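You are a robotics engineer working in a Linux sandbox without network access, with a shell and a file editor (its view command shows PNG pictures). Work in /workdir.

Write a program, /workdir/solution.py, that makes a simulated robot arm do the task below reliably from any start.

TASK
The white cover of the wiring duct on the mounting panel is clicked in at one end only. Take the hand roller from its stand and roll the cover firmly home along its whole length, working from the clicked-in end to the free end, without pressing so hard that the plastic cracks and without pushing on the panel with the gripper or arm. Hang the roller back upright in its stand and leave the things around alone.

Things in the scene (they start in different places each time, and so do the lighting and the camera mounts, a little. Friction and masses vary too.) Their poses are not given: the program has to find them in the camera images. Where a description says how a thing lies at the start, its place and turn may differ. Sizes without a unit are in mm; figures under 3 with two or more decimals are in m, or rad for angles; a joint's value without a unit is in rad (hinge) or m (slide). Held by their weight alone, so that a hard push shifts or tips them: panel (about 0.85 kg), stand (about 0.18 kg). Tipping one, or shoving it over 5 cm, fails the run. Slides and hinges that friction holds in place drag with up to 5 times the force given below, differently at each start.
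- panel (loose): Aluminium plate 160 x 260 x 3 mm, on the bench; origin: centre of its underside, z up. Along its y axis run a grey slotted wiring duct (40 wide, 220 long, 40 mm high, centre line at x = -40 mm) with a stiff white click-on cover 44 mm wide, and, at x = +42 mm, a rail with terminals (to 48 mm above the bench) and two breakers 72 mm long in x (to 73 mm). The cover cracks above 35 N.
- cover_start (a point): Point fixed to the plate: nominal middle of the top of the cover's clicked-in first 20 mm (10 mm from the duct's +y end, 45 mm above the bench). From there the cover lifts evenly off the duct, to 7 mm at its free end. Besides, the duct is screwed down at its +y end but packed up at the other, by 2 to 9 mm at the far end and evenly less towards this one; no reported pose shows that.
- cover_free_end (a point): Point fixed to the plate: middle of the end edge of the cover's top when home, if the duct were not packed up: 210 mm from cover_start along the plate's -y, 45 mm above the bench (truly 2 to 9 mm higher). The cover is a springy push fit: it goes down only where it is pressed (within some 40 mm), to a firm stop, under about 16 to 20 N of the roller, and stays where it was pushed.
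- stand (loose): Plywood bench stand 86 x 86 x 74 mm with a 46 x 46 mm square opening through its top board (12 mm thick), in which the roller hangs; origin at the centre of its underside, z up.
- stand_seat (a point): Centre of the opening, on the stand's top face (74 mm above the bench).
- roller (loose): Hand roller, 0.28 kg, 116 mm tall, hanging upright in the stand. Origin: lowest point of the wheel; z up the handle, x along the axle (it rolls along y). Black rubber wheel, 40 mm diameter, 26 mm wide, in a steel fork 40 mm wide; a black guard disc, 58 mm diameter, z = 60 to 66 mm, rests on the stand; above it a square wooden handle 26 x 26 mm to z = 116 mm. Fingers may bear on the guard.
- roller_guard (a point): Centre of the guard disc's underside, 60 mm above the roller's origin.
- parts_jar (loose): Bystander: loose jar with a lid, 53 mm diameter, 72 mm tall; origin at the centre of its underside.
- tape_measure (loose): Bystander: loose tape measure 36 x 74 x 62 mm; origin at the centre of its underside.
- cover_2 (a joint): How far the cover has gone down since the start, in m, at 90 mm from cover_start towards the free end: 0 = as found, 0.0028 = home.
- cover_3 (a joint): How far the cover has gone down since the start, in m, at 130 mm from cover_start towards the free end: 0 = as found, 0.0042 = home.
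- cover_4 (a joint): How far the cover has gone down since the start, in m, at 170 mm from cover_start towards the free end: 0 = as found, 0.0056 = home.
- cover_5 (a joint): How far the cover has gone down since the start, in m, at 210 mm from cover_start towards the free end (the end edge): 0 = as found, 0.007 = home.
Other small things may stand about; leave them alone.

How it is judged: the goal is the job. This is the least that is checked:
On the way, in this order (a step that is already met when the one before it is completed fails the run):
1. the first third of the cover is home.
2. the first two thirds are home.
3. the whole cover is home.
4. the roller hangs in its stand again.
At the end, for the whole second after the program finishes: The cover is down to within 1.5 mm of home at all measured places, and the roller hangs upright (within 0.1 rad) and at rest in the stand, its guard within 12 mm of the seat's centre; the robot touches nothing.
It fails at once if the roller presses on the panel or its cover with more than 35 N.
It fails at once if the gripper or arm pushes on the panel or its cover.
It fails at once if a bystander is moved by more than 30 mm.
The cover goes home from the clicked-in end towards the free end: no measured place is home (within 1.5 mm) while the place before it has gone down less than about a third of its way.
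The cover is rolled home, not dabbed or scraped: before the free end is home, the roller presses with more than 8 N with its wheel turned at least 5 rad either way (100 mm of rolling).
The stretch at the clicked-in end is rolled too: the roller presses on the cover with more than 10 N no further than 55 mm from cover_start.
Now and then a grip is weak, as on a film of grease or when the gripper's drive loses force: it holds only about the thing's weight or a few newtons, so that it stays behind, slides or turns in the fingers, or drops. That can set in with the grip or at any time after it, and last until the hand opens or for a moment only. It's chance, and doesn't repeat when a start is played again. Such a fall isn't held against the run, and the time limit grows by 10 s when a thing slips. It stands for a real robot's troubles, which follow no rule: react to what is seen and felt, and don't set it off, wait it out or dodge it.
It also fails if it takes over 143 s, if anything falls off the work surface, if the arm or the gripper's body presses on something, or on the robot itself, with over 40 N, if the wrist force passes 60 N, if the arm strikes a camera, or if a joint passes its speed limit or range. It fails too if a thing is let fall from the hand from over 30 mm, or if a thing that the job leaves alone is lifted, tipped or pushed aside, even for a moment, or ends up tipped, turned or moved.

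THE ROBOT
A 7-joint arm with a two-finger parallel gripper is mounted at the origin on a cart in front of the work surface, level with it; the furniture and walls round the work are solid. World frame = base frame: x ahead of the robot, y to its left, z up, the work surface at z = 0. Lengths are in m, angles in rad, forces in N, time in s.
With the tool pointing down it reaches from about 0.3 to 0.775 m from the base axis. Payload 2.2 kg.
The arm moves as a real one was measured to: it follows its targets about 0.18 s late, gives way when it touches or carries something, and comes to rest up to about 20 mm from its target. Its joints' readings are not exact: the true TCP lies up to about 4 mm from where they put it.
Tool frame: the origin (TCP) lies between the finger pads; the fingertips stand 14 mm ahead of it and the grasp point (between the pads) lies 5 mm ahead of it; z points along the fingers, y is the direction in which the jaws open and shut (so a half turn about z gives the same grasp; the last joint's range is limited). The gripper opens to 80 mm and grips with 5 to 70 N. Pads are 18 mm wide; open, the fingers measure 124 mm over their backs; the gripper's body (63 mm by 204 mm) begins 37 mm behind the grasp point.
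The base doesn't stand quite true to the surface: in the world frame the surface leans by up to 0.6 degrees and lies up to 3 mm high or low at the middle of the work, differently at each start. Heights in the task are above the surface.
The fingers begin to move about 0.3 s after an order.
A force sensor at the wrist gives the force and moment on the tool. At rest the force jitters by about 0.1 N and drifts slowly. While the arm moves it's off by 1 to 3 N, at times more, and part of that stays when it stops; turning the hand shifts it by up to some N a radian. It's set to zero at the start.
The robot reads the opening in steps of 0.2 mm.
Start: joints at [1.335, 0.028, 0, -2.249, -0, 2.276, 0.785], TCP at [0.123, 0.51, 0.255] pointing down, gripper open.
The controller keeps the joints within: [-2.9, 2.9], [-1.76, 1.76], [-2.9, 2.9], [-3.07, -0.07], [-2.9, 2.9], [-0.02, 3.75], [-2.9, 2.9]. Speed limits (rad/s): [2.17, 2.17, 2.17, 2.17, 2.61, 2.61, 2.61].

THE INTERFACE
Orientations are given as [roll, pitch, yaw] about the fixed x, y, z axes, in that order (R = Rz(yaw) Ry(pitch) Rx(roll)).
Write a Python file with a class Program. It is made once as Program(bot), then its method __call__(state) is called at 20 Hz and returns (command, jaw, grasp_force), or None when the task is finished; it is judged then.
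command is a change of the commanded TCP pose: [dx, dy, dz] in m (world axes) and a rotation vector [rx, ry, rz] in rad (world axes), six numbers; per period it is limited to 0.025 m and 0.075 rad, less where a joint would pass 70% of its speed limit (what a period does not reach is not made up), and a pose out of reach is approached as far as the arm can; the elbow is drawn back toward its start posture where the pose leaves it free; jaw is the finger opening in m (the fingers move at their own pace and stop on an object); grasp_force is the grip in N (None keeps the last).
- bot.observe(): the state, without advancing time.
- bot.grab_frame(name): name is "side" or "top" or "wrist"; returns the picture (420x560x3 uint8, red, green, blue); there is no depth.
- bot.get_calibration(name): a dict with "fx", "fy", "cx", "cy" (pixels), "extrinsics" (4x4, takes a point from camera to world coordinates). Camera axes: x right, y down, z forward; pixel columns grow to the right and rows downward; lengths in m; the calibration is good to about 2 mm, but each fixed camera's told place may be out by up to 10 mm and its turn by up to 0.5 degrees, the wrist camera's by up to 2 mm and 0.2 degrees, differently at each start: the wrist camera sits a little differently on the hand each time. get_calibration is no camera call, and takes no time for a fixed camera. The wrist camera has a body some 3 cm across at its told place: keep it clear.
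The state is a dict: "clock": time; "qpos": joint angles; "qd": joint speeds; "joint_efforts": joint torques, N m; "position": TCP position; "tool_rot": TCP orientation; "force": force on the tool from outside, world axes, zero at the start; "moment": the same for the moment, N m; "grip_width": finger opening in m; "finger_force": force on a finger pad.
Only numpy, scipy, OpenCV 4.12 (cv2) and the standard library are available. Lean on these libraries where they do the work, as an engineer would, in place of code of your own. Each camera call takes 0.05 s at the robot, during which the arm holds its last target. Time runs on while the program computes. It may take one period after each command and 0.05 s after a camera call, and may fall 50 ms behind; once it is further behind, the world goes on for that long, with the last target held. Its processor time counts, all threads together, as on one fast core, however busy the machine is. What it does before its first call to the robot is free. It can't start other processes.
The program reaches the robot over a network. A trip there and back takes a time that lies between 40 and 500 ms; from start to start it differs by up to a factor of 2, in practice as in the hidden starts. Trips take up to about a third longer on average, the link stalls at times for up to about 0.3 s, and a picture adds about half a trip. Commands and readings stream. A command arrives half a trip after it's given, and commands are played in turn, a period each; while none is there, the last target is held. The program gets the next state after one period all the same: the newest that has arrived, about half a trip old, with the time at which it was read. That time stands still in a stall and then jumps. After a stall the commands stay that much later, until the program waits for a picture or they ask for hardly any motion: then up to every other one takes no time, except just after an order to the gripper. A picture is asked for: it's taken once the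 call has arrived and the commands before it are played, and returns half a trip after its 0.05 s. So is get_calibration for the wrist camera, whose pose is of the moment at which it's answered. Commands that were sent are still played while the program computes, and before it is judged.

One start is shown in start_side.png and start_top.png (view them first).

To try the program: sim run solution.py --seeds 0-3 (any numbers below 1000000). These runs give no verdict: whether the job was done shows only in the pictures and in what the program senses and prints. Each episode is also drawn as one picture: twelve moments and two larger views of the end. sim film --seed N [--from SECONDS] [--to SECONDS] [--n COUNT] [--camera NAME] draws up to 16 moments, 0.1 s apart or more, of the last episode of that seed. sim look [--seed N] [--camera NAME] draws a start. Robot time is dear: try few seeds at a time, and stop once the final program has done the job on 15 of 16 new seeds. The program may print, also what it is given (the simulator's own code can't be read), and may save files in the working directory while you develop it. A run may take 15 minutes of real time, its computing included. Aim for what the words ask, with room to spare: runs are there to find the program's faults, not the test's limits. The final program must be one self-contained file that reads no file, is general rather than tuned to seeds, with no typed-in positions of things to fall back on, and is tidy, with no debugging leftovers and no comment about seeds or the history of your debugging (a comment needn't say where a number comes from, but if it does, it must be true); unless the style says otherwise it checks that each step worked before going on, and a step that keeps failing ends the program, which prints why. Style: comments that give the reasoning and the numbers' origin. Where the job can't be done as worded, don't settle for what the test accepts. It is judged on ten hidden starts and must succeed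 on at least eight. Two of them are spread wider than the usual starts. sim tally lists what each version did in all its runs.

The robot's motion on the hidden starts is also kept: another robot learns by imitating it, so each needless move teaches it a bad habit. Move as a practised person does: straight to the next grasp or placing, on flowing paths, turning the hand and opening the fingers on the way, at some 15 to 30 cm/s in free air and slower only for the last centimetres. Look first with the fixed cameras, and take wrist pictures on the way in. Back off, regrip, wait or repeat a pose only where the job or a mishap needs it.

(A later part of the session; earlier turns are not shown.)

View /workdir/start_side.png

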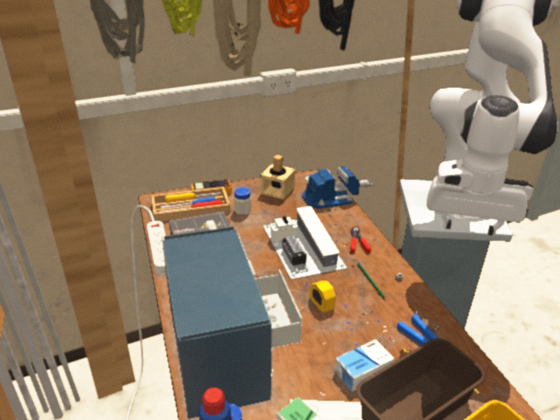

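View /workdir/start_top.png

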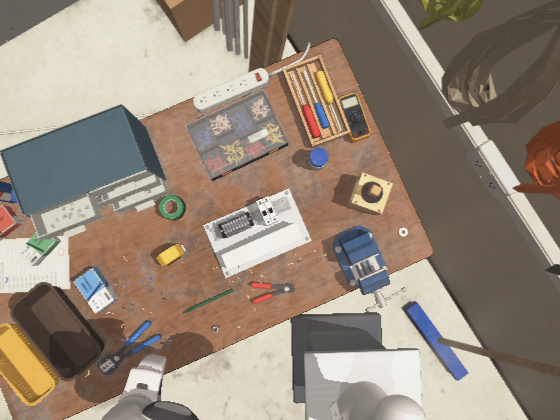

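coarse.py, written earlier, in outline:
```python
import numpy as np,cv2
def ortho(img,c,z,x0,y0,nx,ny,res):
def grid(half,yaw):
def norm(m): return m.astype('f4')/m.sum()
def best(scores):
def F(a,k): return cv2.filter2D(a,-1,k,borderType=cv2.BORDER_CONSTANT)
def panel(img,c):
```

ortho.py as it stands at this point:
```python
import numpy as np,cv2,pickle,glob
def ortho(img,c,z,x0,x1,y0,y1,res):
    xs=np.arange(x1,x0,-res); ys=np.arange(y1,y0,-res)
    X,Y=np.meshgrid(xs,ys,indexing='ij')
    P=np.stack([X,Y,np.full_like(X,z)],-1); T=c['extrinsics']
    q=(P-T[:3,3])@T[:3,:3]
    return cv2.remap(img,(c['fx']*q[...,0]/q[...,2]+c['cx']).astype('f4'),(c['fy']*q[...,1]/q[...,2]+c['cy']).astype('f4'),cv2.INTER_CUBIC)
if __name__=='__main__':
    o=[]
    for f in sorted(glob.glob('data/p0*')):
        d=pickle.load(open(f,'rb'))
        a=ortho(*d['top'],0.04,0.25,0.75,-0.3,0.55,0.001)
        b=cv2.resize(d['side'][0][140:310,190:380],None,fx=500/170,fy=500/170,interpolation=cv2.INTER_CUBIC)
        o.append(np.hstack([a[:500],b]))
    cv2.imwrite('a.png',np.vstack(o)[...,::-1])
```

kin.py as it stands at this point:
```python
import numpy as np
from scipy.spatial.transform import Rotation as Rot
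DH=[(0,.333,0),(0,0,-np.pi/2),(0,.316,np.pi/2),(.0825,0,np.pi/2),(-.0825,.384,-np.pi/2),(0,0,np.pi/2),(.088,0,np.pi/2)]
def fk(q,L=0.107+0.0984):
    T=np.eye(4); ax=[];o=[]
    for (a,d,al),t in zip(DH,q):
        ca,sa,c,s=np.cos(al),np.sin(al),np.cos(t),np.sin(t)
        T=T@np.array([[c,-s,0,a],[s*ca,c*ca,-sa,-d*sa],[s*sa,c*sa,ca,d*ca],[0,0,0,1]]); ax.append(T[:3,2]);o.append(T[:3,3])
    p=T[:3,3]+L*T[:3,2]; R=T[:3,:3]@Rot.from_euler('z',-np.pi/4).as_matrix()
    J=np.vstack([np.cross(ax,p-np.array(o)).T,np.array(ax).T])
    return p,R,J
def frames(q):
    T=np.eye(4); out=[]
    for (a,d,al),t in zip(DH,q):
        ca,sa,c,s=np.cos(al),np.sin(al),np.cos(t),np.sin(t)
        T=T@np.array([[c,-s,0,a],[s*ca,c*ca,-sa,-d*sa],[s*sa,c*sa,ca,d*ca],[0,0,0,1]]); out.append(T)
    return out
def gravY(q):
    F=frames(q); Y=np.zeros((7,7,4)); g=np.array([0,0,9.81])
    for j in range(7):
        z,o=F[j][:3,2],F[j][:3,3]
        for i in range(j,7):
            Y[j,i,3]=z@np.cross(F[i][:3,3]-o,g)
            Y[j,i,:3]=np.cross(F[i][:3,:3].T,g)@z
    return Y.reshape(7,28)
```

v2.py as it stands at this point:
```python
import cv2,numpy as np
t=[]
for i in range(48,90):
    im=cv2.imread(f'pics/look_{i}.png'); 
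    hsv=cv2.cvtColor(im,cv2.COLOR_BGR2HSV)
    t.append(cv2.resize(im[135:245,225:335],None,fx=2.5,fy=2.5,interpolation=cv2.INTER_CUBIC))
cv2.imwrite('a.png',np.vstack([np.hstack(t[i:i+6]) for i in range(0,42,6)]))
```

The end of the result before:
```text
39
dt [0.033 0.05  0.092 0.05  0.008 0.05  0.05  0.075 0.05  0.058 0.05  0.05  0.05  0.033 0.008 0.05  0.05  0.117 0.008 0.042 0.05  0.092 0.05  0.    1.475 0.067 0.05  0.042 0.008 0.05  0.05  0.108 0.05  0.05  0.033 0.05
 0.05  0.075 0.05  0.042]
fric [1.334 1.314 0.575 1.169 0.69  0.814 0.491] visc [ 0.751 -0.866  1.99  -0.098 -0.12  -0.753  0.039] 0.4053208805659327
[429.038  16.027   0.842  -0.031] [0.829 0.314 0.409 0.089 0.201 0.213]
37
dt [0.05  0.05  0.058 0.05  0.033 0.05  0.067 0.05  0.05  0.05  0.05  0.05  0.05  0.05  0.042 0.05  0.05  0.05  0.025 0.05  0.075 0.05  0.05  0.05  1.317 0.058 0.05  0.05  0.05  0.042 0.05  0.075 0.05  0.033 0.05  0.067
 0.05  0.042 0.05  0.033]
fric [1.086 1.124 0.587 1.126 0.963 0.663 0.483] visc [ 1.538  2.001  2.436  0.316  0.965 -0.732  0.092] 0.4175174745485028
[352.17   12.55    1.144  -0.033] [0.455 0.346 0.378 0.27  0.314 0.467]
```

```bash
cd /workdir; cat > v4.py <<'E'
import pickle,cv2,numpy as np
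from coarse import ortho
from kin import *
np.set_printoptions(precision=3,suppress=True,linewidth=220)
d=pickle.load(open('data/p1_522_248.pkl','rb')); w=[p for p in d['pics'] if p[0]=='wrist']
# plane sweep on the vise
for z in np.arange(.04,.15,.01):
    a=[ortho(p[1],p[2],z,.34,-.06,160,160,.001) for p in (w[1],w[3])]
t=[np.vstack([ortho(p[1],p[2],z,.32,-.08,200,200,.001) for p in (w[1],w[3])]) for z in (.07,.08,.09,.10,.11,.12)]
r1=np.hstack(t)
t=[ortho(p[1],p[2],.074,.538-.075,-.084-.075,400,400,.000375) for p in w[1:]]
d=pickle.load(open('data/p1_510_308.pkl','rb')); w=[p for p in d['pics'] if p[0]=='wrist']
t2=[ortho(p[1],p[2],.074,.602-.075,.092-.075,400,400,.000375) for p in w[1:]]
cv2.imwrite('a.png',np.vstack([r1,np.hstack(t),np.hstack(t2)])[...,::-1])
q=np.array([.7,0,-.1,-2.4,0,2.4,1.3]); p,R,J=fk(q); Jf=fk(q,.107)[2]; Jw=fk(q,.107+.0984+.085)[2]
K=Jf.T@np.diag([400]*3+[15]*3)@Jf+np.diag([40,30,50,25,35,25,10]); print(p); print(1e3*J@np.linalg.solve(K,Jw.T)[:,:3]); print(1e3*J@np.linalg.solve(K,np.diag([1.1,1.1,.7,1.1,.8,.7,.48])))
E
python3 v4.py
```

View /workdir/a.png

```text
[0.405 0.277 0.216]
[[ 2.185 -0.049  0.469]
 [-0.031  2.162  0.351]
 [ 0.657  0.505  1.812]
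 [ 1.561  3.263  1.816]
 [-4.682 -1.776 -2.21 ]
 [-0.388  0.548  0.016]]
[[ -1.371   2.088  -0.698   3.25   -0.823   1.511  -0.428]
 [  2.013   1.286   1.025   2.137   1.275   1.021   0.61 ]
 [ -0.006  -3.272  -0.003   1.268  -0.054  -0.884   0.011]
 [  0.175  -3.03    0.089  -1.354   9.848   7.75   -2.532]
 [  0.128   2.306   0.065   0.703   6.81  -11.515  -1.747]
 [  1.87   -0.076   0.952  -0.046  -5.069  -0.007 -16.973]]
```

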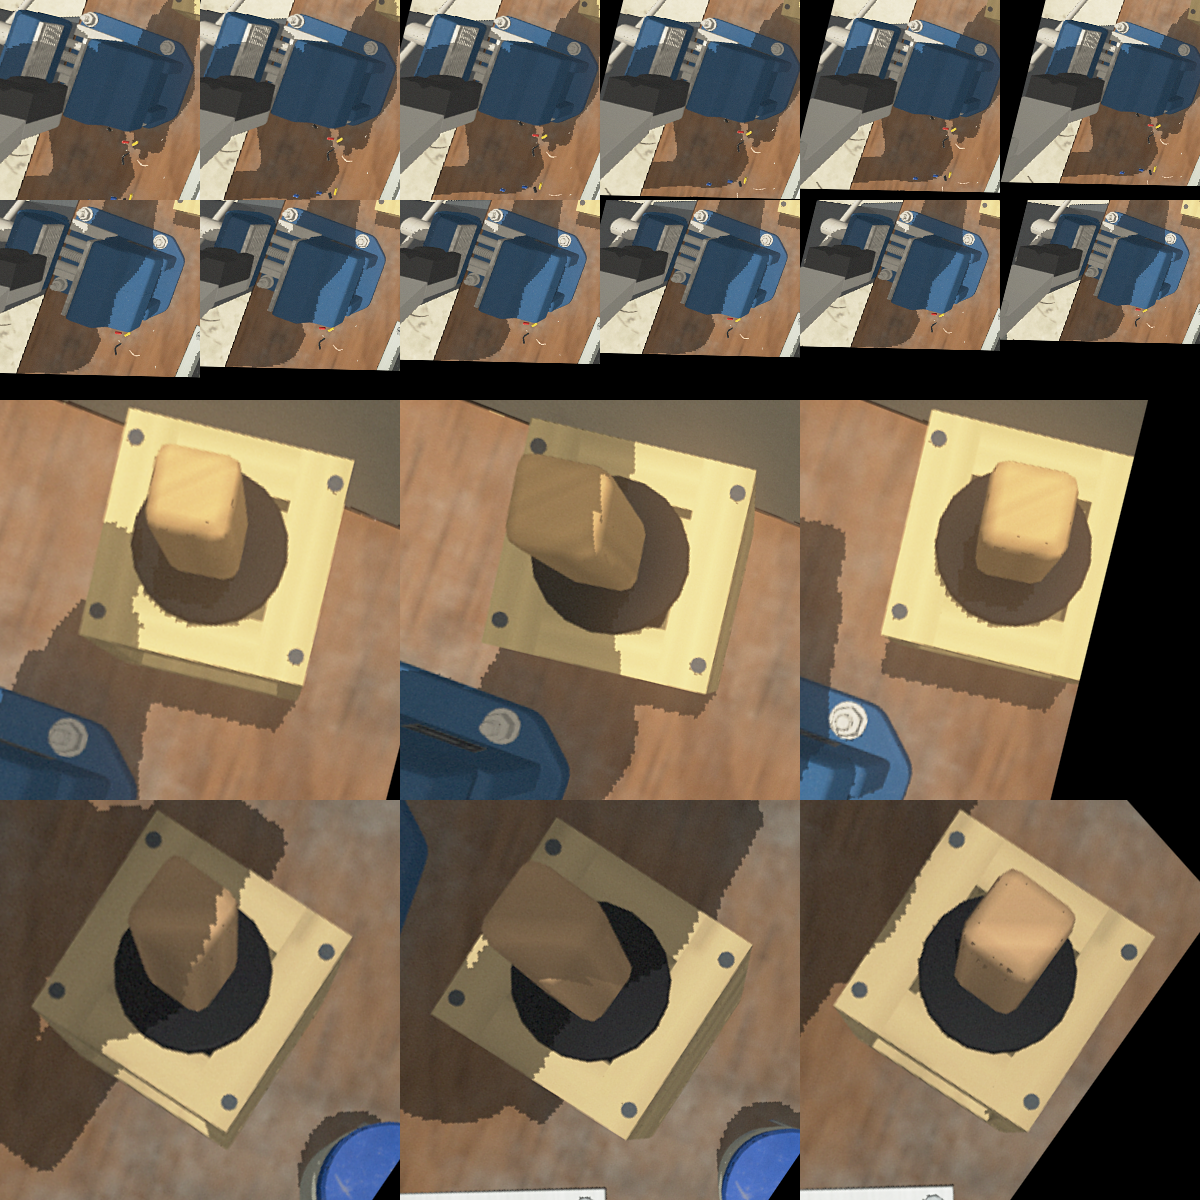

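```bash
cd /workdir; cat > part_vision.py <<'E'
# ---------------------------------------------------------------- vision

class View:
    """A picture and the pose (4x4, camera to world) of the camera that took it."""

    def __init__(self, image, calibration, pose):
        self.image = image.astype(np.float32)
        self.focal = np.array([calibration["fx"], calibration["fy"]])
        self.centre = np.array([calibration["cx"], calibration["cy"]])
        self.pose = pose
        # Edges are sought in log brightness, where a step keeps its size in shadow.
        self.log = np.log(cv2.GaussianBlur(self.image, (0, 0), 0.8) + 10)

    def project(self, points):
        local = (points - self.pose[:3, 3]) @ self.pose[:3, :3]
        return local[..., :2] / local[..., 2:] * self.focal + self.centre

    def plan(self, z):
        """The picture as a map of the arm's reach at height z (rows: y, columns: x)."""
        x, y = np.meshgrid(MAP_X, MAP_Y)
        return sample(self.image, self.project(np.dstack([x, y, np.full_like(x, z)])))

    def covered(self, points, solids):
        """Which points lie, in the picture, within the outline of one of the solids."""
        mask = np.zeros(self.image.shape[:2], np.uint8)
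        for corners in solids:
            outline = cv2.convexHull(np.round(self.project(corners)).astype(np.int32))
            cv2.fillConvexPoly(mask, outline, 255)
        return sample(mask, self.project(points)[None])[0] > 0


def sample(image, pixels):
    return cv2.remap(image, pixels.astype(np.float32), None, cv2.INTER_LINEAR)


def place(pose, points):
    """Points of a thing that stands at pose = (x, y, z, yaw), in the world."""
    return Rotation.from_euler("z", pose[3]).apply(points) + pose[:3]


def box(x, y, z):
    return np.array(list(itertools.product(x, y, z)))


# An outline is an array [edge element, (point, point 1 mm further on), xyz]. Seen from above,
# the brighter side is on the left when going from the first point to the second.

def rectangle(half_x, half_y, z, count):
    corners = np.array([[1, -1, 0], [1, 1, 0], [-1, 1, 0], [-1, -1, 0]]) * [half_x, half_y, 0]
    sides = []
    for a, b in zip(corners, np.roll(corners, -1, axis=0)):
        points = a + np.linspace(0.04, 0.96, count)[:, None] * (b - a) + [0, 0, z]
        sides.append(np.stack([points, points + 0.001 * (b - a) / np.linalg.norm(b - a)], 1))
    return np.concatenate(sides)


def dark_disc(x, y, z, radius, count):
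    angle = np.linspace(0, 2 * np.pi, count, endpoint=False)
    cos, sin, zero = np.cos(angle), np.sin(angle), np.zeros(count)
    points = np.c_[cos, sin, zero] * radius + [x, y, z]
    return np.stack([points, points + 0.001 * np.c_[sin, -cos, zero]], 1)


def placed(pose, outline):
    return place(pose, outline.reshape(-1, 3)).reshape(outline.shape)


def pixels_and_normals(view, outline):
    """Where the outline lies in the picture, and the way across it from dark to bright."""
    a, b = view.project(outline[:, 0]), view.project(outline[:, 1])
    normal = (b - a)[:, ::-1] * [1, -1]
    return a, normal / np.linalg.norm(normal, axis=1, keepdims=True)


def slide_outline(view, shade, outline, guesses, reach, step):
    """Of the guessed poses, each shifted by up to reach, the one whose outline fits best."""
    smooth = cv2.GaussianBlur(shade, (0, 0), 1.5)
    slope = np.dstack(np.gradient(smooth)[::-1])
    line = np.arange(-reach, reach + step / 2, step)
    shifts = box(line, line, [0.0])
    found = []
    for pose in guesses:
        edges = placed(pose, outline)
        normal = pixels_and_normals(view, edges)[1]
        across = (sample(slope, view.project(edges[:, 0] + shifts[:, None])) * normal).sum(2)
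        score = np.tanh(across / 0.05).mean(1)  # saturates: many edges count, not few strong ones
        found.append((score.max(), pose + np.r_[shifts[score.argmax()], 0]))
    return max(found, key=lambda item: item[0])[1]


def fit_outline(view, shade, outline_at, guess, spread, widths=(6, 4, 3)):
    """Parameters that lay outline_at(parameters) on the picture's edges.

    spread says how far each may be from its guess. Also returns the share of the outline in
    the picture that has an edge within a pixel, by which callers judge the fit.
    """
    value = np.array(guess, float)
    for width in widths:
        pixels, normal = pixels_and_normals(view, outline_at(value))
        inside = np.all((pixels > width + 1) & (pixels < np.array(shade.shape[::-1]) - width - 2), 1)
        offsets = np.arange(-width, width + 0.1, 0.25)
        line = pixels[:, None] + offsets[:, None] * normal[:, None]
        rise = sample(shade, line + normal[:, None]) - sample(shade, line - normal[:, None])
        good = inside & (rise.max(1) > 0.08)
        edge = line[np.arange(len(line)), rise.argmax(1)]

        def misses(v):
            return ((view.project(outline_at(v)[:, 0]) - edge) * normal).sum(1)[good]

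        value = least_squares(lambda v: np.r_[misses(v), (v - guess) / spread], value,
                              loss="cauchy", f_scale=0.7, x_scale=spread).x
    return value, np.sum(np.abs(misses(value)) < 1) / max(inside.sum(), len(inside) / 3)


def map_mean(layer, region):
    return cv2.filter2D(layer, -1, (region / region.sum()).astype(np.float32))


def best_on_map(score_at, half_size, yaws):
    """Pose with the best score; score_at(x, y) maps it, given a window in the thing's frame."""
    line = np.arange(-round(half_size / MAP_STEP), round(half_size / MAP_STEP) + 1) * MAP_STEP
    u, v = np.meshgrid(line, line)
    found = []
    for yaw in yaws:
        score = score_at(u * np.cos(yaw) + v * np.sin(yaw), v * np.cos(yaw) - u * np.sin(yaw))
        row, column = np.unravel_index(score.argmax(), score.shape)
        found.append((score.max(), np.array([MAP_X[column], MAP_Y[row], 0, yaw])))
    return max(found, key=lambda item: item[0])


def spot_panel(top):
    """The panel from above: a white rectangle, with the dark terminals on its +x, +y side."""
    white = np.clip((top.plan(0.01).min(2) - 120) / 50, 0, 1)

    def score(x, y):
        beyond = np.maximum(abs(x) - PLATE[0], abs(y) - PLATE[1])
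        terminals = (abs(x - 0.042) < 0.02) & (abs(y - 0.045) < 0.045)
        plate, rim = (beyond < 0) & ~terminals, (beyond > 0) & (beyond < 0.016)
        kernel = plate / plate.sum() - rim / rim.sum() - 0.3 * terminals / terminals.sum()
        return cv2.filter2D(white, -1, kernel.astype(np.float32))

    quality, pose = best_on_map(score, 0.18, np.radians(np.arange(-180, 180, 6)))
    return pose if quality > 0.35 else None


def spot_stand(top):
    """The stand from above: a yellowish square that is lighter all round than its middle ring
    (the guard, or the opening) and than the bench. Its yaw is known to a quarter turn only."""
    plan = np.log(top.plan(STAND_TOP) + 10)
    light, yellow = plan[..., 1], np.clip((plan[..., 1] - plan[..., 2]) / 0.2, 0, 1)

    def score(x, y):
        beyond, radius = np.maximum(abs(x), abs(y)) - STAND_HALF, np.hypot(x, y)
        board = (beyond < -0.002) & (radius > 0.031)
        dimmest = np.min([map_mean(light, board & (x * a > 0) & (y * b > 0))
                          for a in (-1, 1) for b in (-1, 1)], axis=0)
        ring = map_mean(light, (radius > 0.018) & (radius < 0.027))
        bench = map_mean(light, (beyond > 0.002) & (beyond < 0.014))
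        return np.minimum(dimmest - ring, dimmest - bench) * map_mean(yellow, board)

    quality, pose = best_on_map(score, 0.08, np.radians(np.arange(-45, 45, 6)))
    return pose if quality > 0.15 else None


def fit_panel(view, guess, solids=()):
    """The panel's pose from the plate's rim, where neither its parts nor the solids hide it."""
    parts = [box((-0.066, -0.014), (-0.114, 0.114), (0.003, 0.064)),  # duct and cover
             box((0.002, 0.082), (-0.075, -0.020), (0.003, 0.076))]   # breakers
    outline = rectangle(*PLATE, 0.003, 40)
    solids = [place(guess, part) for part in parts] + list(solids)
    outline = outline[~view.covered(place(guess, outline[:, 0]), solids)]
    shade = view.log[..., 2] - 0.5 * view.log[..., 0]  # the plate is bluer than the bench
    guesses = [guess + [0, 0, 0, turn] for turn in np.arange(-0.06, 0.061, 0.02)]
    pose = slide_outline(view, shade, outline, guesses, 0.024, 0.002)
    pose, share = fit_outline(view, shade, lambda v: placed(v, outline), pose,
                              np.array([0.02, 0.02, 0.003, 0.1]))
    return pose if share > 0.45 else None


def stand_outline():
    """The top board's rim and its four screws. These are 76 mm apart across the side walls and
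    66 mm along them (measured in wrist pictures), which tells x, the roller's axle, from y."""
    screws = [dark_disc(x, y, STAND_TOP, 0.003, 12) for x in (-0.038, 0.038) for y in (-0.033, 0.033)]
    return np.concatenate([rectangle(STAND_HALF, STAND_HALF, STAND_TOP, 18)] + screws)


def fit_stand(view, guess, reach, turns, solids=()):
    """The stand's pose from a wrist picture; turns are the changes of yaw to try."""
    outline = stand_outline()
    outline = outline[~view.covered(place(guess, outline[:, 0]), solids)]
    shade = view.log[..., 1]
    pose = slide_outline(view, shade, outline, [guess + [0, 0, 0, t] for t in turns], reach, 0.0015)
    pose, share = fit_outline(view, shade, lambda v: placed(v, outline), pose,
                              np.array([0.01, 0.01, 0.006, 0.05]))
    return pose if share > 0.45 else None


def fit_hanging_guard(view, stand):
    """Centre of the guard's top if the roller hangs in the stand, or None."""
    top = STAND_TOP + GUARD_THICKNESS
    outline = dark_disc(0, 0, top, GUARD_RADIUS, 72)
    handle = box((-0.016, 0.016), (-0.016, 0.016), (top, top + HANDLE_LENGTH))
    outline = outline[~view.covered(place(stand, outline[:, 0]), [place(stand, handle)])]
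    shade = view.log[..., 1]
    pose = slide_outline(view, shade, outline, [stand], 0.009, 0.001)
    xy, share = fit_outline(view, shade, lambda v: placed(np.r_[v, stand[2:]], outline), pose[:2],
                            np.array([0.01, 0.01]))
    return np.r_[xy, stand[2] + top] if share > 0.5 else None

E
cat > part_head.py <<'E'
import itertools

import cv2
import numpy as np
from scipy.optimize import least_squares
from scipy.spatial.transform import Rotation

# Sizes from the task's description, in m.
PLATE = (0.080, 0.130)          # half sizes
STAND_HALF, STAND_TOP = 0.043, 0.074
GUARD_RADIUS, GUARD_THICKNESS, HANDLE_LENGTH = 0.029, 0.006, 0.050

# The map on which things are first sought covers what the arm reaches ahead of itself.
MAP_STEP = 0.004
MAP_X, MAP_Y = np.arange(0.2, 0.82, MAP_STEP), np.arange(-0.45, 0.65, MAP_STEP)

E
cat > tv.py <<'E'
exec(open('part_head.py').read()+open('part_vision.py').read())
import pickle,glob,time
np.set_printoptions(precision=4,suppress=True,linewidth=220)
_f=fit_outline
def fit_outline(*a,**k):
    r=_f(*a,**k); print('   share %.2f'%r[1],end=' '); return r
_b=best_on_map
def best_on_map(*a):
    r=_b(*a); print('q %.2f'%r[0],end=' '); return r
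for f in sorted(glob.glob('data/p1*')):
    d=pickle.load(open(f,'rb')); V=[View(p[1],p[2],p[2]['extrinsics']) for p in d['pics'] if p[0] in('top','wrist')]
    t=time.time(); P=spot_panel(V[0]); S=spot_stand(V[0]); print(P,S,time.time()-t)
    P=fit_panel(V[0],P); print(P); t=time.time()
    print(fit_panel(V[1],P),time.time()-t)
    for v in V[2:]:
        t=time.time(); s=fit_stand(v,S,.027,[a+b for a in (0,np.pi/2) for b in (-.08,-.04,0,.04,.08)]); print(s,fit_hanging_guard(v,s),time.time()-t)
c=d['pics'][0][2]
for i in range(6,48):
    v=View(cv2.imread(f'pics/look_{i}.png')[...,::-1],c,c['extrinsics']); P=spot_panel(v); print(i-6,P,spot_stand(v),fit_panel(v,P))
E
python3 tv.py
```

```text
q 0.83 q 0.49 [0.508 0.306 0.    0.   ] [0.604 0.09  0.    0.576] 0.36688733100891113
   share 1.00 [ 0.5072  0.3061  0.0184 -0.0021]
   share 0.69 [ 0.5058  0.2937  0.0184 -0.0275] 0.03170347213745117
   share 0.97    share 0.61 [0.5989 0.0825 0.004  0.5737] [0.5994 0.0851 0.084 ] 0.12861847877502441
   share 0.95    share 0.52 [0.5994 0.0849 0.0032 0.5751] [0.6001 0.0875 0.0832] 0.14365029335021973
   share 0.99    share 0.54 [0.5992 0.0819 0.0033 0.5769] [0.5994 0.084  0.0833] 0.13096857070922852
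q 0.82 q 0.59 [0.52   0.246  0.     0.4189] [ 0.536  -0.082   0.      0.2618] 0.3435640335083008
   share 1.00 [0.5206 0.2465 0.0031 0.4239]
   share 1.00 [0.5325 0.2246 0.0012 0.3946] 0.024235963821411133
   share 0.95    share 0.70 [ 0.5441 -0.1032  0.0024  0.2254] [ 0.542  -0.1019  0.0824] 0.09909367561340332
   share 0.85    share 0.54 [ 0.5452 -0.1003  0.0012  0.2262] [ 0.5433 -0.0989  0.0812] 0.10307693481445312
   share 1.00    share 0.52 [ 0.5446 -0.1034  0.0015  0.2259] [ 0.5425 -0.1026  0.0815] 0.10280275344848633
q 0.85 q 0.49    share 1.00 0 [0.472 0.294 0.    0.   ] [0.564 0.078 0.    0.576] [ 0.4704  0.2943  0.0042 -0.0216]
q 0.82 q 0.59    share 1.00 1 [0.52   0.246  0.     0.4189] [ 0.536  -0.082   0.      0.2618] [0.5206 0.2464 0.0034 0.4241]
q 0.68 q 0.59    share 1.00 2 [0.48   0.266  0.     0.3142] [0.56   0.054  0.     0.0524] [ 0.4806  0.269  -0.0176  0.2659]
q 0.71 q 0.42    share 1.00 3 [0.448 0.262 0.    0.   ] [0.624  0.038  0.     0.1571] [ 0.4451  0.264  -0.0108 -0.0612]
q 0.70 q 0.48    share 1.00 4 [ 0.468   0.238   0.     -0.4189] [ 0.552 -0.002  0.     0.576] [ 0.4697  0.2387  0.0046 -0.3693]
q 0.75 q 0.60    share 1.00 5 [0.432  0.342  0.     0.3142] [ 0.572  -0.03    0.     -0.4712] [ 0.4317  0.3422 -0.0213  0.2851]
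q 0.80 q 0.51    share 1.00 6 [0.476  0.266  0.     0.3142] [ 0.552  -0.058   0.      0.2618] [ 0.475   0.2682 -0.0208  0.3293]
q 0.82 q 0.60    share 1.00 7 [0.46   0.366  0.     0.4189] [0.568 0.046 0.    0.576] [0.4596 0.3653 0.0161 0.3931]
q 0.75 q 0.51    share 1.00 8 [ 0.492   0.238   0.     -0.2094] [ 0.544   0.002   0.     -0.2618] [ 0.4908  0.2371 -0.0082 -0.2092]
q 0.71 q 0.58    share 1.00 9 [0.504  0.246  0.     0.2094] [ 0.568   0.002   0.     -0.2618] [ 0.5057  0.2444 -0.0194  0.2373]
q 0.78 q 0.50    share 1.00 10 [0.472 0.266 0.    0.   ] [ 0.584  -0.022   0.     -0.0524] [ 0.4716  0.2677 -0.0213  0.0406]
q 0.75 q 0.35    share 1.00 11 [0.416 0.278 0.    0.   ] [ 0.528  -0.01    0.      0.2618] [ 0.4152  0.2795  0.0098 -0.0488]
q 0.78 q 0.46    share 1.00 12 [0.472  0.298  0.     0.1047] [ 0.576  -0.03    0.     -0.0524] [ 0.4718  0.2992 -0.0215  0.0713]
q 0.75 q 0.43    share 1.00 13 [0.496  0.254  0.     0.3142] [ 0.632  -0.022   0.     -0.0524] [0.4956 0.2543 0.0025 0.3482]
q 0.67 q 0.57    share 1.00 14 [0.456  0.306  0.     0.6283] [0.56   0.002  0.     0.4712] [0.454  0.3035 0.0115 0.576 ]
q 0.68 q 0.48    share 1.00 15 [ 0.456   0.27    0.     -0.1047] [ 0.624   0.042   0.     -0.0524] [ 0.4544  0.2701  0.0087 -0.1427]
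q 0.77 q 0.58    share 1.00 16 [ 0.456   0.286   0.     -0.2094] [ 0.584  -0.046   0.     -0.6807] [ 0.457   0.2869 -0.0202 -0.2369]
q 0.77 q 0.43    share 1.00 17 [0.504  0.274  0.     0.1047] [0.548  0.078  0.     0.4712] [0.5059 0.272  0.0097 0.1344]
q 0.82 q 0.42    share 1.00 18 [0.492 0.242 0.    0.   ] [ 0.604  -0.018   0.     -0.0524] [ 0.4922  0.2445 -0.0227  0.0292]
q 0.80 q 0.49    share 1.00 19 [0.476 0.306 0.    0.   ] [0.576  0.078  0.     0.3665] [ 0.4745  0.3093 -0.0214 -0.0494]
q 0.62 q 0.31    share 1.00 20 [0.44  0.282 0.    0.   ] [ 0.604  -0.01    0.      0.0524] [ 0.4418  0.2812 -0.0067  0.05  ]
q 0.75 q 0.58    share 1.00 21 [0.424  0.346  0.     0.3142] [0.572  0.038  0.     0.4712] [ 0.4229  0.3474 -0.0182  0.3508]
q 0.79 q 0.54    share 1.00 22 [0.436 0.238 0.    0.   ] [ 0.588  0.01   0.    -0.576] [ 0.4356  0.2384 -0.0225  0.0016]
q 0.66 q 0.71    share 1.00 23 [0.452  0.278  0.     0.1047] [ 0.584   0.014   0.     -0.1571] [ 0.4514  0.2785 -0.0139  0.0849]
q 0.78 q 0.54    share 1.00 24 [0.44   0.27   0.     0.1047] [ 0.544  -0.062   0.     -0.2618] [ 0.4406  0.2719 -0.0009  0.0768]
q 0.72 q 0.40    share 1.00 25 [0.472  0.306  0.     0.1047] [ 0.564   0.042   0.     -0.0524] [ 0.4736  0.3067 -0.0138  0.1017]
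q 0.78 q 0.44    share 1.00 26 [0.504  0.29   0.     0.5236] [ 0.56   -0.042   0.     -0.3665] [ 0.5041  0.2909 -0.0161  0.4984]
q 0.75 q 0.64    share 1.00 27 [ 0.484   0.31    0.     -0.1047] [ 0.564   0.054   0.     -0.3665] [ 0.4825  0.3101 -0.0255 -0.0939]
q 0.77 q 0.58    share 1.00 28 [0.488  0.31   0.     0.1047] [ 0.624   0.046   0.     -0.0524] [0.4878 0.3099 0.0059 0.0889]
q 0.83 q 0.56    share 1.00 29 [0.468  0.274  0.     0.1047] [ 0.54    0.054   0.     -0.4712] [ 0.4684  0.2759 -0.008   0.1122]
q 0.72 q 0.58    share 0.99 30 [ 0.46    0.238   0.     -0.2094] [ 0.576  -0.05    0.     -0.2618] [ 0.4608  0.2382 -0.0168 -0.1768]
q 0.68 q 0.64    share 1.00 31 [0.504  0.31   0.     0.1047] [ 0.432  -0.106   0.      0.4712] [ 0.5056  0.3117 -0.0139  0.1432]
q 0.79 q 0.50    share 1.00 32 [ 0.492   0.242   0.     -0.1047] [ 0.564   0.03    0.     -0.1571] [ 0.4927  0.2426 -0.0121 -0.075 ]
q 0.80 q 0.50    share 1.00 33 [0.488  0.29   0.     0.2094] [0.596  0.054  0.     0.1571] [ 0.4882  0.2935 -0.0164  0.1838]
q 0.82 q 0.58    share 1.00 34 [0.464 0.238 0.    0.   ] [ 0.648  -0.026   0.      0.0524] [ 0.4632  0.2394 -0.0016 -0.0092]
q 0.75 q 0.44    share 1.00 35 [0.472  0.31   0.     0.4189] [0.544  0.058  0.     0.1571] [ 0.4707  0.311  -0.0011  0.425 ]
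q 0.78 q 0.45    share 1.00 36 [0.448  0.274  0.     0.1047] [ 0.56   -0.03    0.      0.1571] [ 0.4488  0.2762 -0.0068  0.0735]
q 0.80 q 0.48    share 1.00 37 [0.48   0.278  0.     0.4189] [ 0.528   0.066   0.     -0.1571] [ 0.4783  0.2791 -0.0148  0.4493]
q 0.82 q 0.59    share 1.00 38 [0.416 0.23  0.    0.   ] [ 0.58   -0.058   0.     -0.3665] [0.4162 0.2295 0.0082 0.0362]
q 0.72 q 0.44    share 1.00 39 [0.46   0.326  0.     0.3142] [0.608  0.018  0.     0.3665] [ 0.4616  0.3264 -0.0152  0.3629]
q 0.71 q 0.55    share 1.00 40 [ 0.432   0.29    0.     -0.2094] [ 0.556  -0.07    0.     -0.1571] [ 0.4336  0.2892  0.006  -0.217 ]
q 0.78 q 0.47    share 1.00 41 [0.496  0.186  0.     0.4189] [ 0.504  -0.07    0.     -0.3665] [ 0.4941  0.1861 -0.0032  0.4103]
```

```bash
cd /workdir; cat > tv2.py <<'E'
exec(open('part_head.py').read()+open('part_vision.py').read())
import pickle,glob,time
np.set_printoptions(precision=4,suppress=True,linewidth=220)
def draw(v,pts,k=2):
    im=cv2.resize(v.image.astype('u1'),None,fx=k,fy=k,interpolation=cv2.INTER_CUBIC)
    for p in (v.project(pts)+.5)*k-.5: cv2.circle(im,tuple(np.round(p*4).astype(int)),4,(255,0,0),-1,cv2.LINE_AA,2)
    return im
rows=[]
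for f in sorted(glob.glob('data/p1*')):
    d=pickle.load(open(f,'rb')); V=[View(p[1],p[2],p[2]['extrinsics']) for p in d['pics'] if p[0] in('top','wrist')]
    sd=[View(p[1],p[2],p[2]['extrinsics']) for p in d['pics'] if p[0]=='side'][0]
    P=spot_panel(V[0]); S=spot_stand(V[0]); P=fit_panel(V[0],P); print('top',P); P[2]=0; print('side',fit_panel(sd,P))
    Q=fit_panel(V[1],P); print('wrist',Q)
    s=fit_stand(V[3],S,.03,[-.08,-.04,0,.04]); g=fit_hanging_guard(V[3],s)
    rows.append(np.hstack([draw(V[1],place(Q,rectangle(*PLATE,.003,40)[:,0]))[:640,200:],draw(V[3],np.r_[place(s,stand_outline()[:,0]),dark_disc(*g,.029,72)[:,0]])[100:740,350:1000]]))
    for p in d['pics']:
        if p[0]=='wrist': print(p[4]['qpos'],p[4]['position']-p[5]['position'],p[3]['position']-p[5]['position'])
cv2.imwrite('a.png',np.vstack(rows)[...,::-1])
E
python3 tv2.py
```

View /workdir/a.png

```text
top [ 0.5072  0.3061  0.0184 -0.0021]
side [0.4978 0.3385 0.0129 0.0032]
wrist [ 0.5081  0.2964  0.0046 -0.0284]
[ 0.7664  0.0918 -0.1995 -2.0648  0.0163  2.1683  0.8235] [ 0.0001 -0.0001 -0.    ] [ 0.0002 -0.0008  0.0003]
[ 0.3597  0.2054 -0.1501 -2.0673  0.0338  2.2616  0.3791] [ 0.     -0.0002 -0.    ] [-0.0001 -0.0008  0.0004]
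[ 0.237   0.3644 -0.084  -2.0075  0.0338  2.3632  0.3233] [ 0.     -0.0001 -0.    ] [ 0.     -0.0006  0.0003]
[ 0.2248  0.1218 -0.0487 -2.2477  0.0263  2.3632  0.3233] [ 0. -0.  0.] [ 0.0001 -0.0001  0.0001]
top [0.5206 0.2465 0.0031 0.4239]
side [0.5256 0.2377 0.0014 0.4263]
wrist [0.5325 0.2246 0.0011 0.3943]
[ 0.6938  0.0343 -0.2244 -2.1366 -0.0067  2.1843  0.7649] [ 0.0001 -0.0001  0.    ] [ 0.     -0.0002  0.0001]
[ 0.1397  0.0121 -0.2406 -2.3152 -0.0067  2.318   0.4403] [-0.     -0.0002  0.    ] [-0.      0.      0.0001]
[-0.0192  0.2032 -0.1306 -2.2536  0.0292  2.4477  0.3665] [-0.     -0.0001  0.    ] [-0.0003 -0.0007  0.0003]
[-0.0941 -0.0511 -0.0806 -2.4731  0.0039  2.4263  0.3665] [-0. -0. -0.] [ 0.      0.0001 -0.    ]
```

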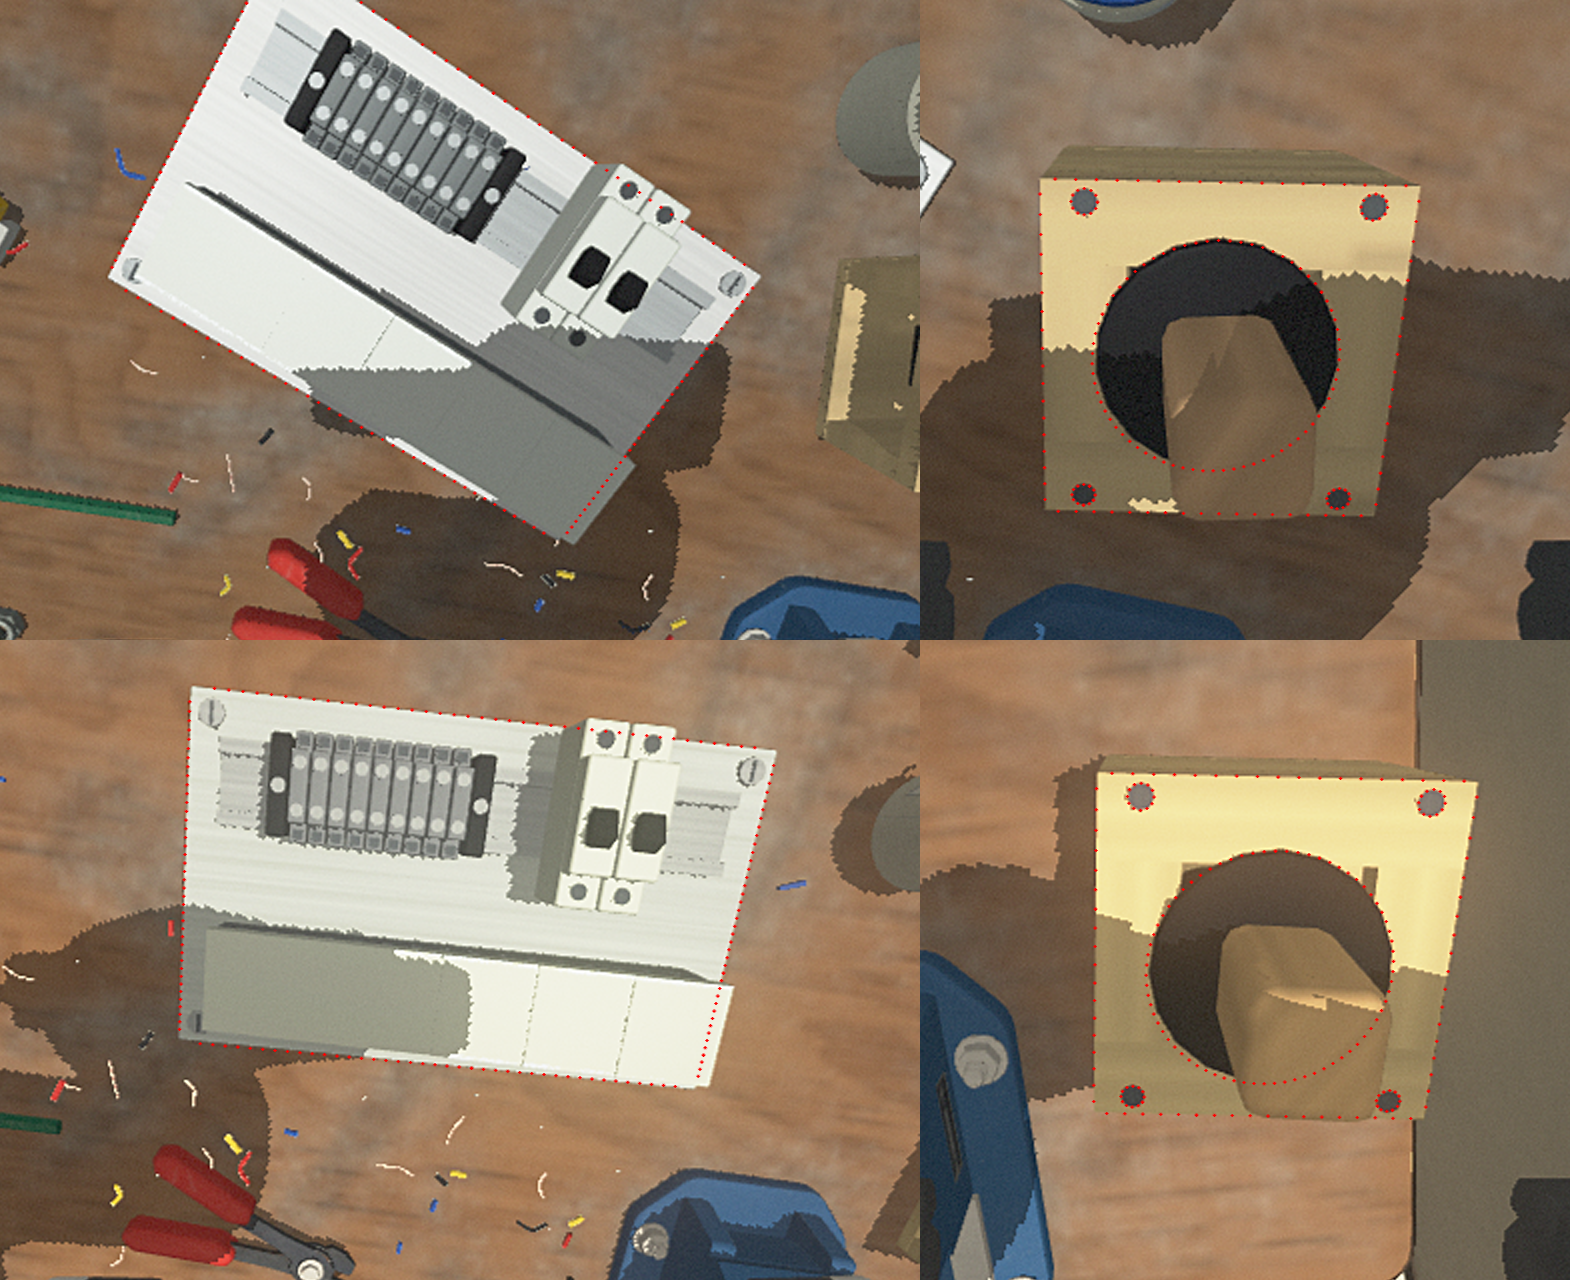

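```bash
cd /workdir; cat > part_head.py <<'E'
import collections
import itertools

import cv2
import numpy as np
from scipy.linalg import null_space
from scipy.optimize import least_squares
from scipy.spatial.transform import Rotation

PERIOD = 0.05
UP = np.array([0.0, 0.0, 1.0])

# Sizes from the task's description, in m.
PLATE = (0.080, 0.130)          # half sizes
STAND_HALF, STAND_TOP = 0.043, 0.074
GUARD_RADIUS, GUARD_THICKNESS, HANDLE_LENGTH = 0.029, 0.006, 0.050
GUARD_TOP = 0.066               # above the wheel's lowest point

# The map on which things are first sought covers what the arm reaches ahead of itself.
MAP_STEP = 0.004
MAP_X, MAP_Y = np.arange(0.2, 0.82, MAP_STEP), np.arange(-0.45, 0.65, MAP_STEP)

E
python3 - <<'E'
s=open('part_vision.py').read()
a=s.index('def fit_hanging_guard')
s=s[:a]+'''def guard_outline(view, top, turn):
    """The guard's silhouette: its upper rim, but its lower rim on the side facing the camera.
    top is the centre of its upper face and turn the roller's rotation."""
    outline = dark_disc(0, 0, 0, GUARD_RADIUS - 0.0003, 72)
    eye = turn.inv().apply(view.pose[:3, 3] - top)
    outline[outline[:, 0, :2] @ eye[:2] > GUARD_RADIUS ** 2, :, 2] = -GUARD_THICKNESS
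    return turn.apply(outline.reshape(-1, 3)).reshape(outline.shape) + top


def fit_hanging_guard(view, stand):
    """Centre of the guard's top if the roller hangs in the stand, or None."""
    height = STAND_TOP + GUARD_THICKNESS
    top = stand[:3] + height * UP
    handle = box((-0.016, 0.016), (-0.016, 0.016), (height, height + HANDLE_LENGTH))
    outline = guard_outline(view, top, Rotation.identity())
    outline = outline[~view.covered(outline[:, 0], [place(stand, handle)])]
    shade = view.log[..., 1]
    shift = slide_outline(view, shade, outline, [np.zeros(4)], 0.009, 0.001)[:2]
    shift, share = fit_outline(view, shade, lambda v: outline + np.r_[v, 0], shift,
                               np.array([0.01, 0.01]))
    return top + np.r_[shift, 0] if share > 0.5 else None

'''
s=s.replace("np.abs(misses(value)) < 1)","np.abs(misses(value)) < 1.3)").replace("within a pixel,","within 1.3 pixels,")
open('part_vision.py','w').write(s)
E
cat > part_arm.py <<'E'

# ---------------------------------------------------------------- arm

# Link table (a, d, alpha) of a Franka arm; it reproduces the reported TCP within 0.3 mm.
LINKS = [(0, 0.333, 0), (0, 0, -np.pi / 2), (0, 0.316, np.pi / 2), (0.0825, 0, np.pi / 2),
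         (-0.0825, 0.384, -np.pi / 2), (0, 0, np.pi / 2), (0.088, 0, np.pi / 2)]
FLANGE, TCP = 0.107, 0.2052  # along the last axis

# The arm hangs on its target by a spring at the flange and one in each joint, and its joints
# have dry friction. The values agree with logged joint torques to some 20%; feedback does the
# rest. Left alone, friction stops it up to 10 mm short and 26 N push it back by 45 mm.
FLANGE_SPRING = np.diag([400, 400, 400, 15, 15, 15])
JOINT_SPRING = np.diag([40, 30, 50, 25, 35, 25, 10])
JOINT_FRICTION = np.array([1.1, 1.1, 0.7, 1.1, 0.7, 0.6, 0.48])
ELBOW_RETURN = 0.33  # 1/s: logged rate at which the controller draws joint 3 back to zero


def jacobians(q, *reaches):
    """Jacobians of the points that lie the given distances along the last joint's axis."""
    frame, axes, origins = np.eye(4), [], []
    for (a, d, alpha), angle in zip(LINKS, q):
        ca, sa, c, s = np.cos(alpha), np.sin(alpha), np.cos(angle), np.sin(angle)
        frame = frame @ [[c, -s, 0, a], [s * ca, c * ca, -sa, -d * sa],
                         [s * sa, c * sa, ca, d * ca], [0, 0, 0, 1]]
        axes.append(frame[:3, 2])
        origins.append(frame[:3, 3])
    return [np.vstack([np.cross(axes, origins[-1] + reach * axes[-1] - origins).T, np.transpose(axes)])
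            for reach in reaches]


class Pose(collections.namedtuple("Pose", "position turn")):
    """A TCP pose. The difference of two is six numbers in world axes, like a command."""

    def __add__(self, step):
        return Pose(self.position + step[:3], Rotation.from_rotvec(step[3:]) * self.turn)

    def __sub__(self, other):
        return np.r_[self.position - other.position, (self.turn * other.turn.inv()).as_rotvec()]

    def raised(self, height):
        return Pose(self.position + height * UP, self.turn)

    def matrix(self):
        return np.vstack([np.c_[self.turn.as_matrix(), self.position], [0, 0, 0, 1]])


def pointing_down(position, yaw):
    return Pose(np.array(position, float), Rotation.from_euler("xyz", [np.pi, 0, yaw]))


def measured(state):
    return Pose(np.array(state["position"]), Rotation.from_euler("xyz", state["tool_rot"]))


def ease(u):
    """Minimum-jerk progress, 0 to 1."""
    u = np.clip(u, 0, 1)
    return u ** 3 * (10 - 15 * u + 6 * u * u)


class Arm:
    """Turns the wanted TCP pose and push into commands for the soft, sticky, late arm."""

    def __init__(self, state):
        self.wanted = self.aimed = self.commanded = measured(state)
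        self.trail = collections.deque([self.wanted] * 22, maxlen=22)
        self.trim = np.zeros(6)      # integral feedback
        self.sliding = np.zeros(7)   # -1 to 1: the way in which each joint last moved
        self.push = 0.0              # N, downward at the wheel; less than 0 when carrying
        self.feel_height = False     # height is left to the caller's force control

    def command(self, state, wanted):
        self.wanted = wanted
        self.trail.append(wanted)
        self.correct(measured(state))
        tcp, flange, wheel = jacobians(state["qpos"], TCP, FLANGE, TCP + 0.085)

        # Friction is offset in the direction in which each joint is about to move, but not
        # in full: too much would make the arm hunt.
        aimed = wanted + self.trim
        elbow = null_space(tcp)[:, 0]
        motion = np.linalg.pinv(tcp) @ (aimed - self.aimed)
        motion -= elbow * elbow[2] / max(elbow[2] ** 2, 0.1) * (
            motion[2] + ELBOW_RETURN * PERIOD * state["qpos"][2])
        self.sliding = np.clip(self.sliding + np.clip(motion / 0.0015, -0.4, 0.4), -1, 1)
        self.aimed = aimed

        torque = 0.85 * JOINT_FRICTION * self.sliding - self.push * wheel[2]
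        stiffness = flange.T @ FLANGE_SPRING @ flange + JOINT_SPRING
        step = (aimed + tcp @ np.linalg.solve(stiffness, torque)) - self.commanded
        # Stay within the limits per period, so that the sum of the steps is the target.
        step /= max(1, np.linalg.norm(step[:3]) / 0.024, np.linalg.norm(step[3:]) / 0.07)
        self.commanded += step
        return step

    def correct(self, actual):
        """A reading shows what was wanted some 0.3 to 1.1 s ago. Only its distance from that
        whole stretch of the path is an error, and it is trusted only at low speed."""
        past = list(self.trail)[:-6]
        errors = np.array([pose - actual for pose in past])
        error = errors[np.linalg.norm(errors * [1, 1, 1, 0.2, 0.2, 0.2], axis=1).argmin()]
        travel = np.linalg.norm((errors[0] - errors[-1]) * [1, 1, 1, 0.2, 0.2, 0.2])
        gain = 0.8 / (1 + (travel / 0.07) ** 4)  # 1/s: about what the delay allows
        if self.feel_height:
            error[2] = 0
        self.trim += gain * PERIOD * np.clip(error, -TRIM_LIMIT / 3, TRIM_LIMIT / 3)
        self.trim = np.clip(self.trim, -TRIM_LIMIT, TRIM_LIMIT)


TRIM_LIMIT = np.array([0.02, 0.02, 0.02, 0.07, 0.07, 0.07])

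E
cat > part_task.py <<'E'

class Program:
    def __init__(self, bot):
        self.bot = bot
        self.state = bot.observe()
        self.arm = Arm(self.state)
        self.jaw = 0.08
        self.steps = self.job()
        self.tag=''

    def __call__(self, state):
        self.state = state
        wanted = next(self.steps, None)
        if wanted is None:
            return None
        return self.arm.command(self.state, wanted), self.jaw, 60

    def wait(self, seconds):
        for _ in range(round(seconds / PERIOD)):
            yield self.arm.wanted

    def move(self, *legs):
        start = last = self.arm.wanted
        plan, end = [], 0.0
        for goal, seconds, overlap in legs:
            plan.append((goal - last, end - overlap, seconds))
            last, end = goal, end - overlap + seconds
        for t in np.arange(PERIOD, end + PERIOD, PERIOD):
            pose = start
            for step, begin, seconds in plan:
                pose += step * ease((t - begin) / seconds)
            yield pose

    def look(self):
        yield from self.wait(0.3)
        image = self.bot.grab_frame("wrist")
        self.state = self.bot.observe()
        self.arm.trail.extend([self.arm.wanted]*22)
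        return View(image, self.wrist, measured(self.state).matrix() @ self.mount)

    def job(self):
        bot=self.bot
        self.wrist = bot.get_calibration("wrist")
        self.mount = np.linalg.inv(measured(bot.observe()).matrix()) @ self.wrist["extrinsics"]
        c = bot.get_calibration("top")
        top = View(bot.grab_frame("top"), c, c["extrinsics"])
        P = fit_panel(top, spot_panel(top)); P[2]=0; S = spot_stand(top)
        print('top',P,S)
        self.jaw=0.055
        self.tag='go'
        look = pointing_down(place(S,[-0.015,0,0.19]),S[3])
        yield from self.move((look.raised(.03),3.2,0),(look,1.2,1.0))
        v = yield from self.look()
        s = fit_stand(v,S,.035,[a+b for a in (0,np.pi/2) for b in (-.09,-.045,0,.045,.09)]); g=fit_hanging_guard(v,s)
        print('stand',s,g)
        grasp = pointing_down(g+0.020*UP,s[3])
        self.tag='down'
        yield from self.move((grasp.raised(.05),1.0,0),(grasp,1.5,.6))
        yield from self.wait(.5)
        self.tag='close'
        self.jaw=0.0
        yield from self.wait(1.2)
        G=measured(self.state); print('grasp err',G-grasp,self.state['grip_width'],self.state['finger_force'])
        yield from self.look()
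        self.tag='lift'
        self.arm.push=-2.7
        P[:2]+=s[:2]-S[:2]; P[2]=s[2]
        look=pointing_down(place(P,[-0.01,0.03,0.24]),P[3])
        yield from self.move((grasp.raised(.12),1.9,0),(look,2.0,.8))
        v = yield from self.look()
        T=measured(self.state)
        hand=[T.turn.apply(box((-.032,.032),(-.032,.032),(-.03,.03)))+T.position, T.turn.apply(box((-.012,.012),(-.06,.06),(-.02,.016)))+T.position]
        p=fit_panel(v,P,hand); print('panel',p,P)
        yaw=p[3]; d=P[3]-p[3]
        p[:3]=place(np.r_[T.position,d],p[:3]-T.position); p[3]=P[3]
        a=pointing_down(place(p,[-.04,.095,.045+.086]),yaw); b=place(p,[-.04,-.102,.045+.086+.0055])
        self.tag='approach'
        yield from self.move((a.raised(.03),1.3,0),(a,1.2,.5))
        f0=self.state['force'].copy(); print('f0',f0)
        self.tag='press'; self.arm.feel_height=True
        for i in range(30):
            self.arm.push=-2.7+22*ease(i/29); yield a
        dz=0
        self.tag='roll'
        for i in range(140):
            F=self.state['force'][2]-f0[2]
            if i>8: dz+=(F-25)/550*.8*PERIOD
            u=np.clip((i-20)/110,0,1); u=.5-.5*np.cos(np.pi*u)
            yield Pose(a.position+u*(b-a.position)+dz*UP,a.turn)
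        print('dz',dz)
        self.tag='unload'
        e=self.arm.wanted; z=self.state['position'][2]
        for i in range(16):
            self.arm.push=-2.7+22*(1-ease(i/15)); yield e.raised((z-e.position[2])*ease(i/15))
        self.tag='back'
        look=grasp.raised(.095)
        up=self.arm.wanted.raised(.075)
        m=self.move((up,1.1,0),(look,2.0,.6))
        for i,x in enumerate(m):
            if i==15:self.arm.feel_height=False
            yield x
        v = yield from self.look()
        self.tag='insert'
        yield from self.move((G,2.6,0))
        self.arm.push=0
        yield from self.wait(.7)
        print('ins err',measured(self.state)-G)
        self.tag='open'; self.jaw=.055
        yield from self.wait(.7)
        yield from self.move((grasp.raised(.09),1.2,0))
        v = yield from self.look()
        s2=fit_stand(v,s,.02,[-.05,0,.05]); print('end',s2,fit_hanging_guard(v,s2))
E
cat > part_dev.py <<'E'

import pickle, os, traceback
np.set_printoptions(precision=4,suppress=True,linewidth=200)
_Base=Program
class _Bot:
    def __init__(s,b): s.b=b; s.pics=[]; s.cal={}
    def observe(s): return s.b.observe()
    def get_calibration(s,n): c=s.b.get_calibration(n); s.cal[n]=(c,s.b.observe()); return c
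    def grab_frame(s,n): im=s.b.grab_frame(n); s.pics.append((n,im,s.b.observe())); return im
class Program(_Base):
    def __init__(s,bot):
        s.log=[]; s.B=_Bot(bot); super().__init__(s.B)
    def dump(s):
        k=int(s.B.pics[0][1].astype(int).sum()); s.k=k
        pickle.dump(dict(log=s.log,pics=s.B.pics,cal=s.B.cal),open(f'/workdir/data/r_{k}.pkl','wb'))
    def __call__(s,st):
        try: r=super().__call__(st)
        except Exception: print(traceback.format_exc()[-900:]); r=None
        g=s.steps; names=[]
        while g is not None and hasattr(g,'gi_code'): names.append(g.gi_code.co_name); g=g.gi_yieldfrom
        a=s.arm
        s.log.append(dict(s.state,want=a.wanted.position,wr=a.wanted.turn.as_quat(),cmd=a.commanded.position,trim=a.trim.copy(),push=a.push,jaw=s.jaw,tag=getattr(s,'tag','/'.join(names[1:]))))
        if r is None or len(s.log)%200==0: s.dump()
        if r is None or len(s.log)==200: print('log',s.k)
        return r
E
cat > build.sh <<'E'
cat part_head.py part_vision.py part_arm.py part_task.py > solution.py; cat solution.py part_dev.py > dev.py
E
cat > show.py <<'E'
import pickle,sys,numpy as np,cv2
from scipy.spatial.transform import Rotation as Rot
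np.set_printoptions(precision=1,suppress=True,linewidth=220,floatmode='fixed',sign=' ')
d=pickle.load(open(f'data/r_{sys.argv[1]}.pkl','rb')); L=d['log']; step=int(sys.argv[2]) if len(sys.argv)>2 else 5
t0,t1=map(float,sys.argv[3:5]) if len(sys.argv)>4 else (0,1e9)
f=lambda a,w=6,p=1:' '.join(f'{x:{w}.{p}f}' for x in a)
for i in range(0,len(L),step):
    l=L[i]; w=L[max(0,i-12)]
    if not t0<=l['clock']<=t1: continue
    print(f"{l['clock']:5.2f} {l['tag'][-22:]:10s} p",f(l['position']*1e3),'e',f((l['position']-w['want'])*1e3,5),'r',f((Rot.from_euler('xyz',l['tool_rot'])*Rot.from_quat(w['wr']).inv()).as_rotvec()*1e3,4,0),'F',f(l['force'],5),'M',f(l['moment'],5,2),'tr',f(l['trim']*1e3,3,0),f"w {l['grip_width']*1e3:.1f} {l['finger_force']:.0f}")
w=[p[1] for p in d['pics'][1:]]; w+=[w[0]*0]*(-len(w)%3)
cv2.imwrite('a.png',np.vstack([np.hstack(w[i:i+3]) for i in range(0,len(w),3)])[...,::-1])
E
sh build.sh; sim run dev.py --seeds 0
```

```text
seed 0: ran (38.6 s, 0.74 s of it while the program computed)
  peaks (forces smoothed over 0.04 s; joint_speed as a share of its limit): {'wrist_N': 23.63, 'joint_speed': 0.38}
  printed:
    top [ 0.5072  0.306   0.     -0.0018] [0.604 0.09  0.    0.576]
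    stand [0.5998 0.0844 0.0038 0.5764] [0.6004 0.086  0.0838]
    grasp err [ 0.0021  0.0009 -0.0002 -0.0036 -0.005  -0.0007] 0.026785999999999997 0.328923175111413
    log 93960810
    panel [ 0.5056  0.297   0.0054 -0.0261] [ 0.503   0.3004  0.0038 -0.0018]
    f0 [ 4.4351 -5.8748 -2.9524]
    dz -0.009567360820296434
    ins err [-0.0016  0.0002  0.0003  0.0062  0.0012 -0.0034]
    end [0.5997 0.0837 0.0032 0.5752] [0.6026 0.0823 0.0832]
    log 93960810
seed 0 drawn, picture: /workdir/pics/film_5_0.png
1 run
```

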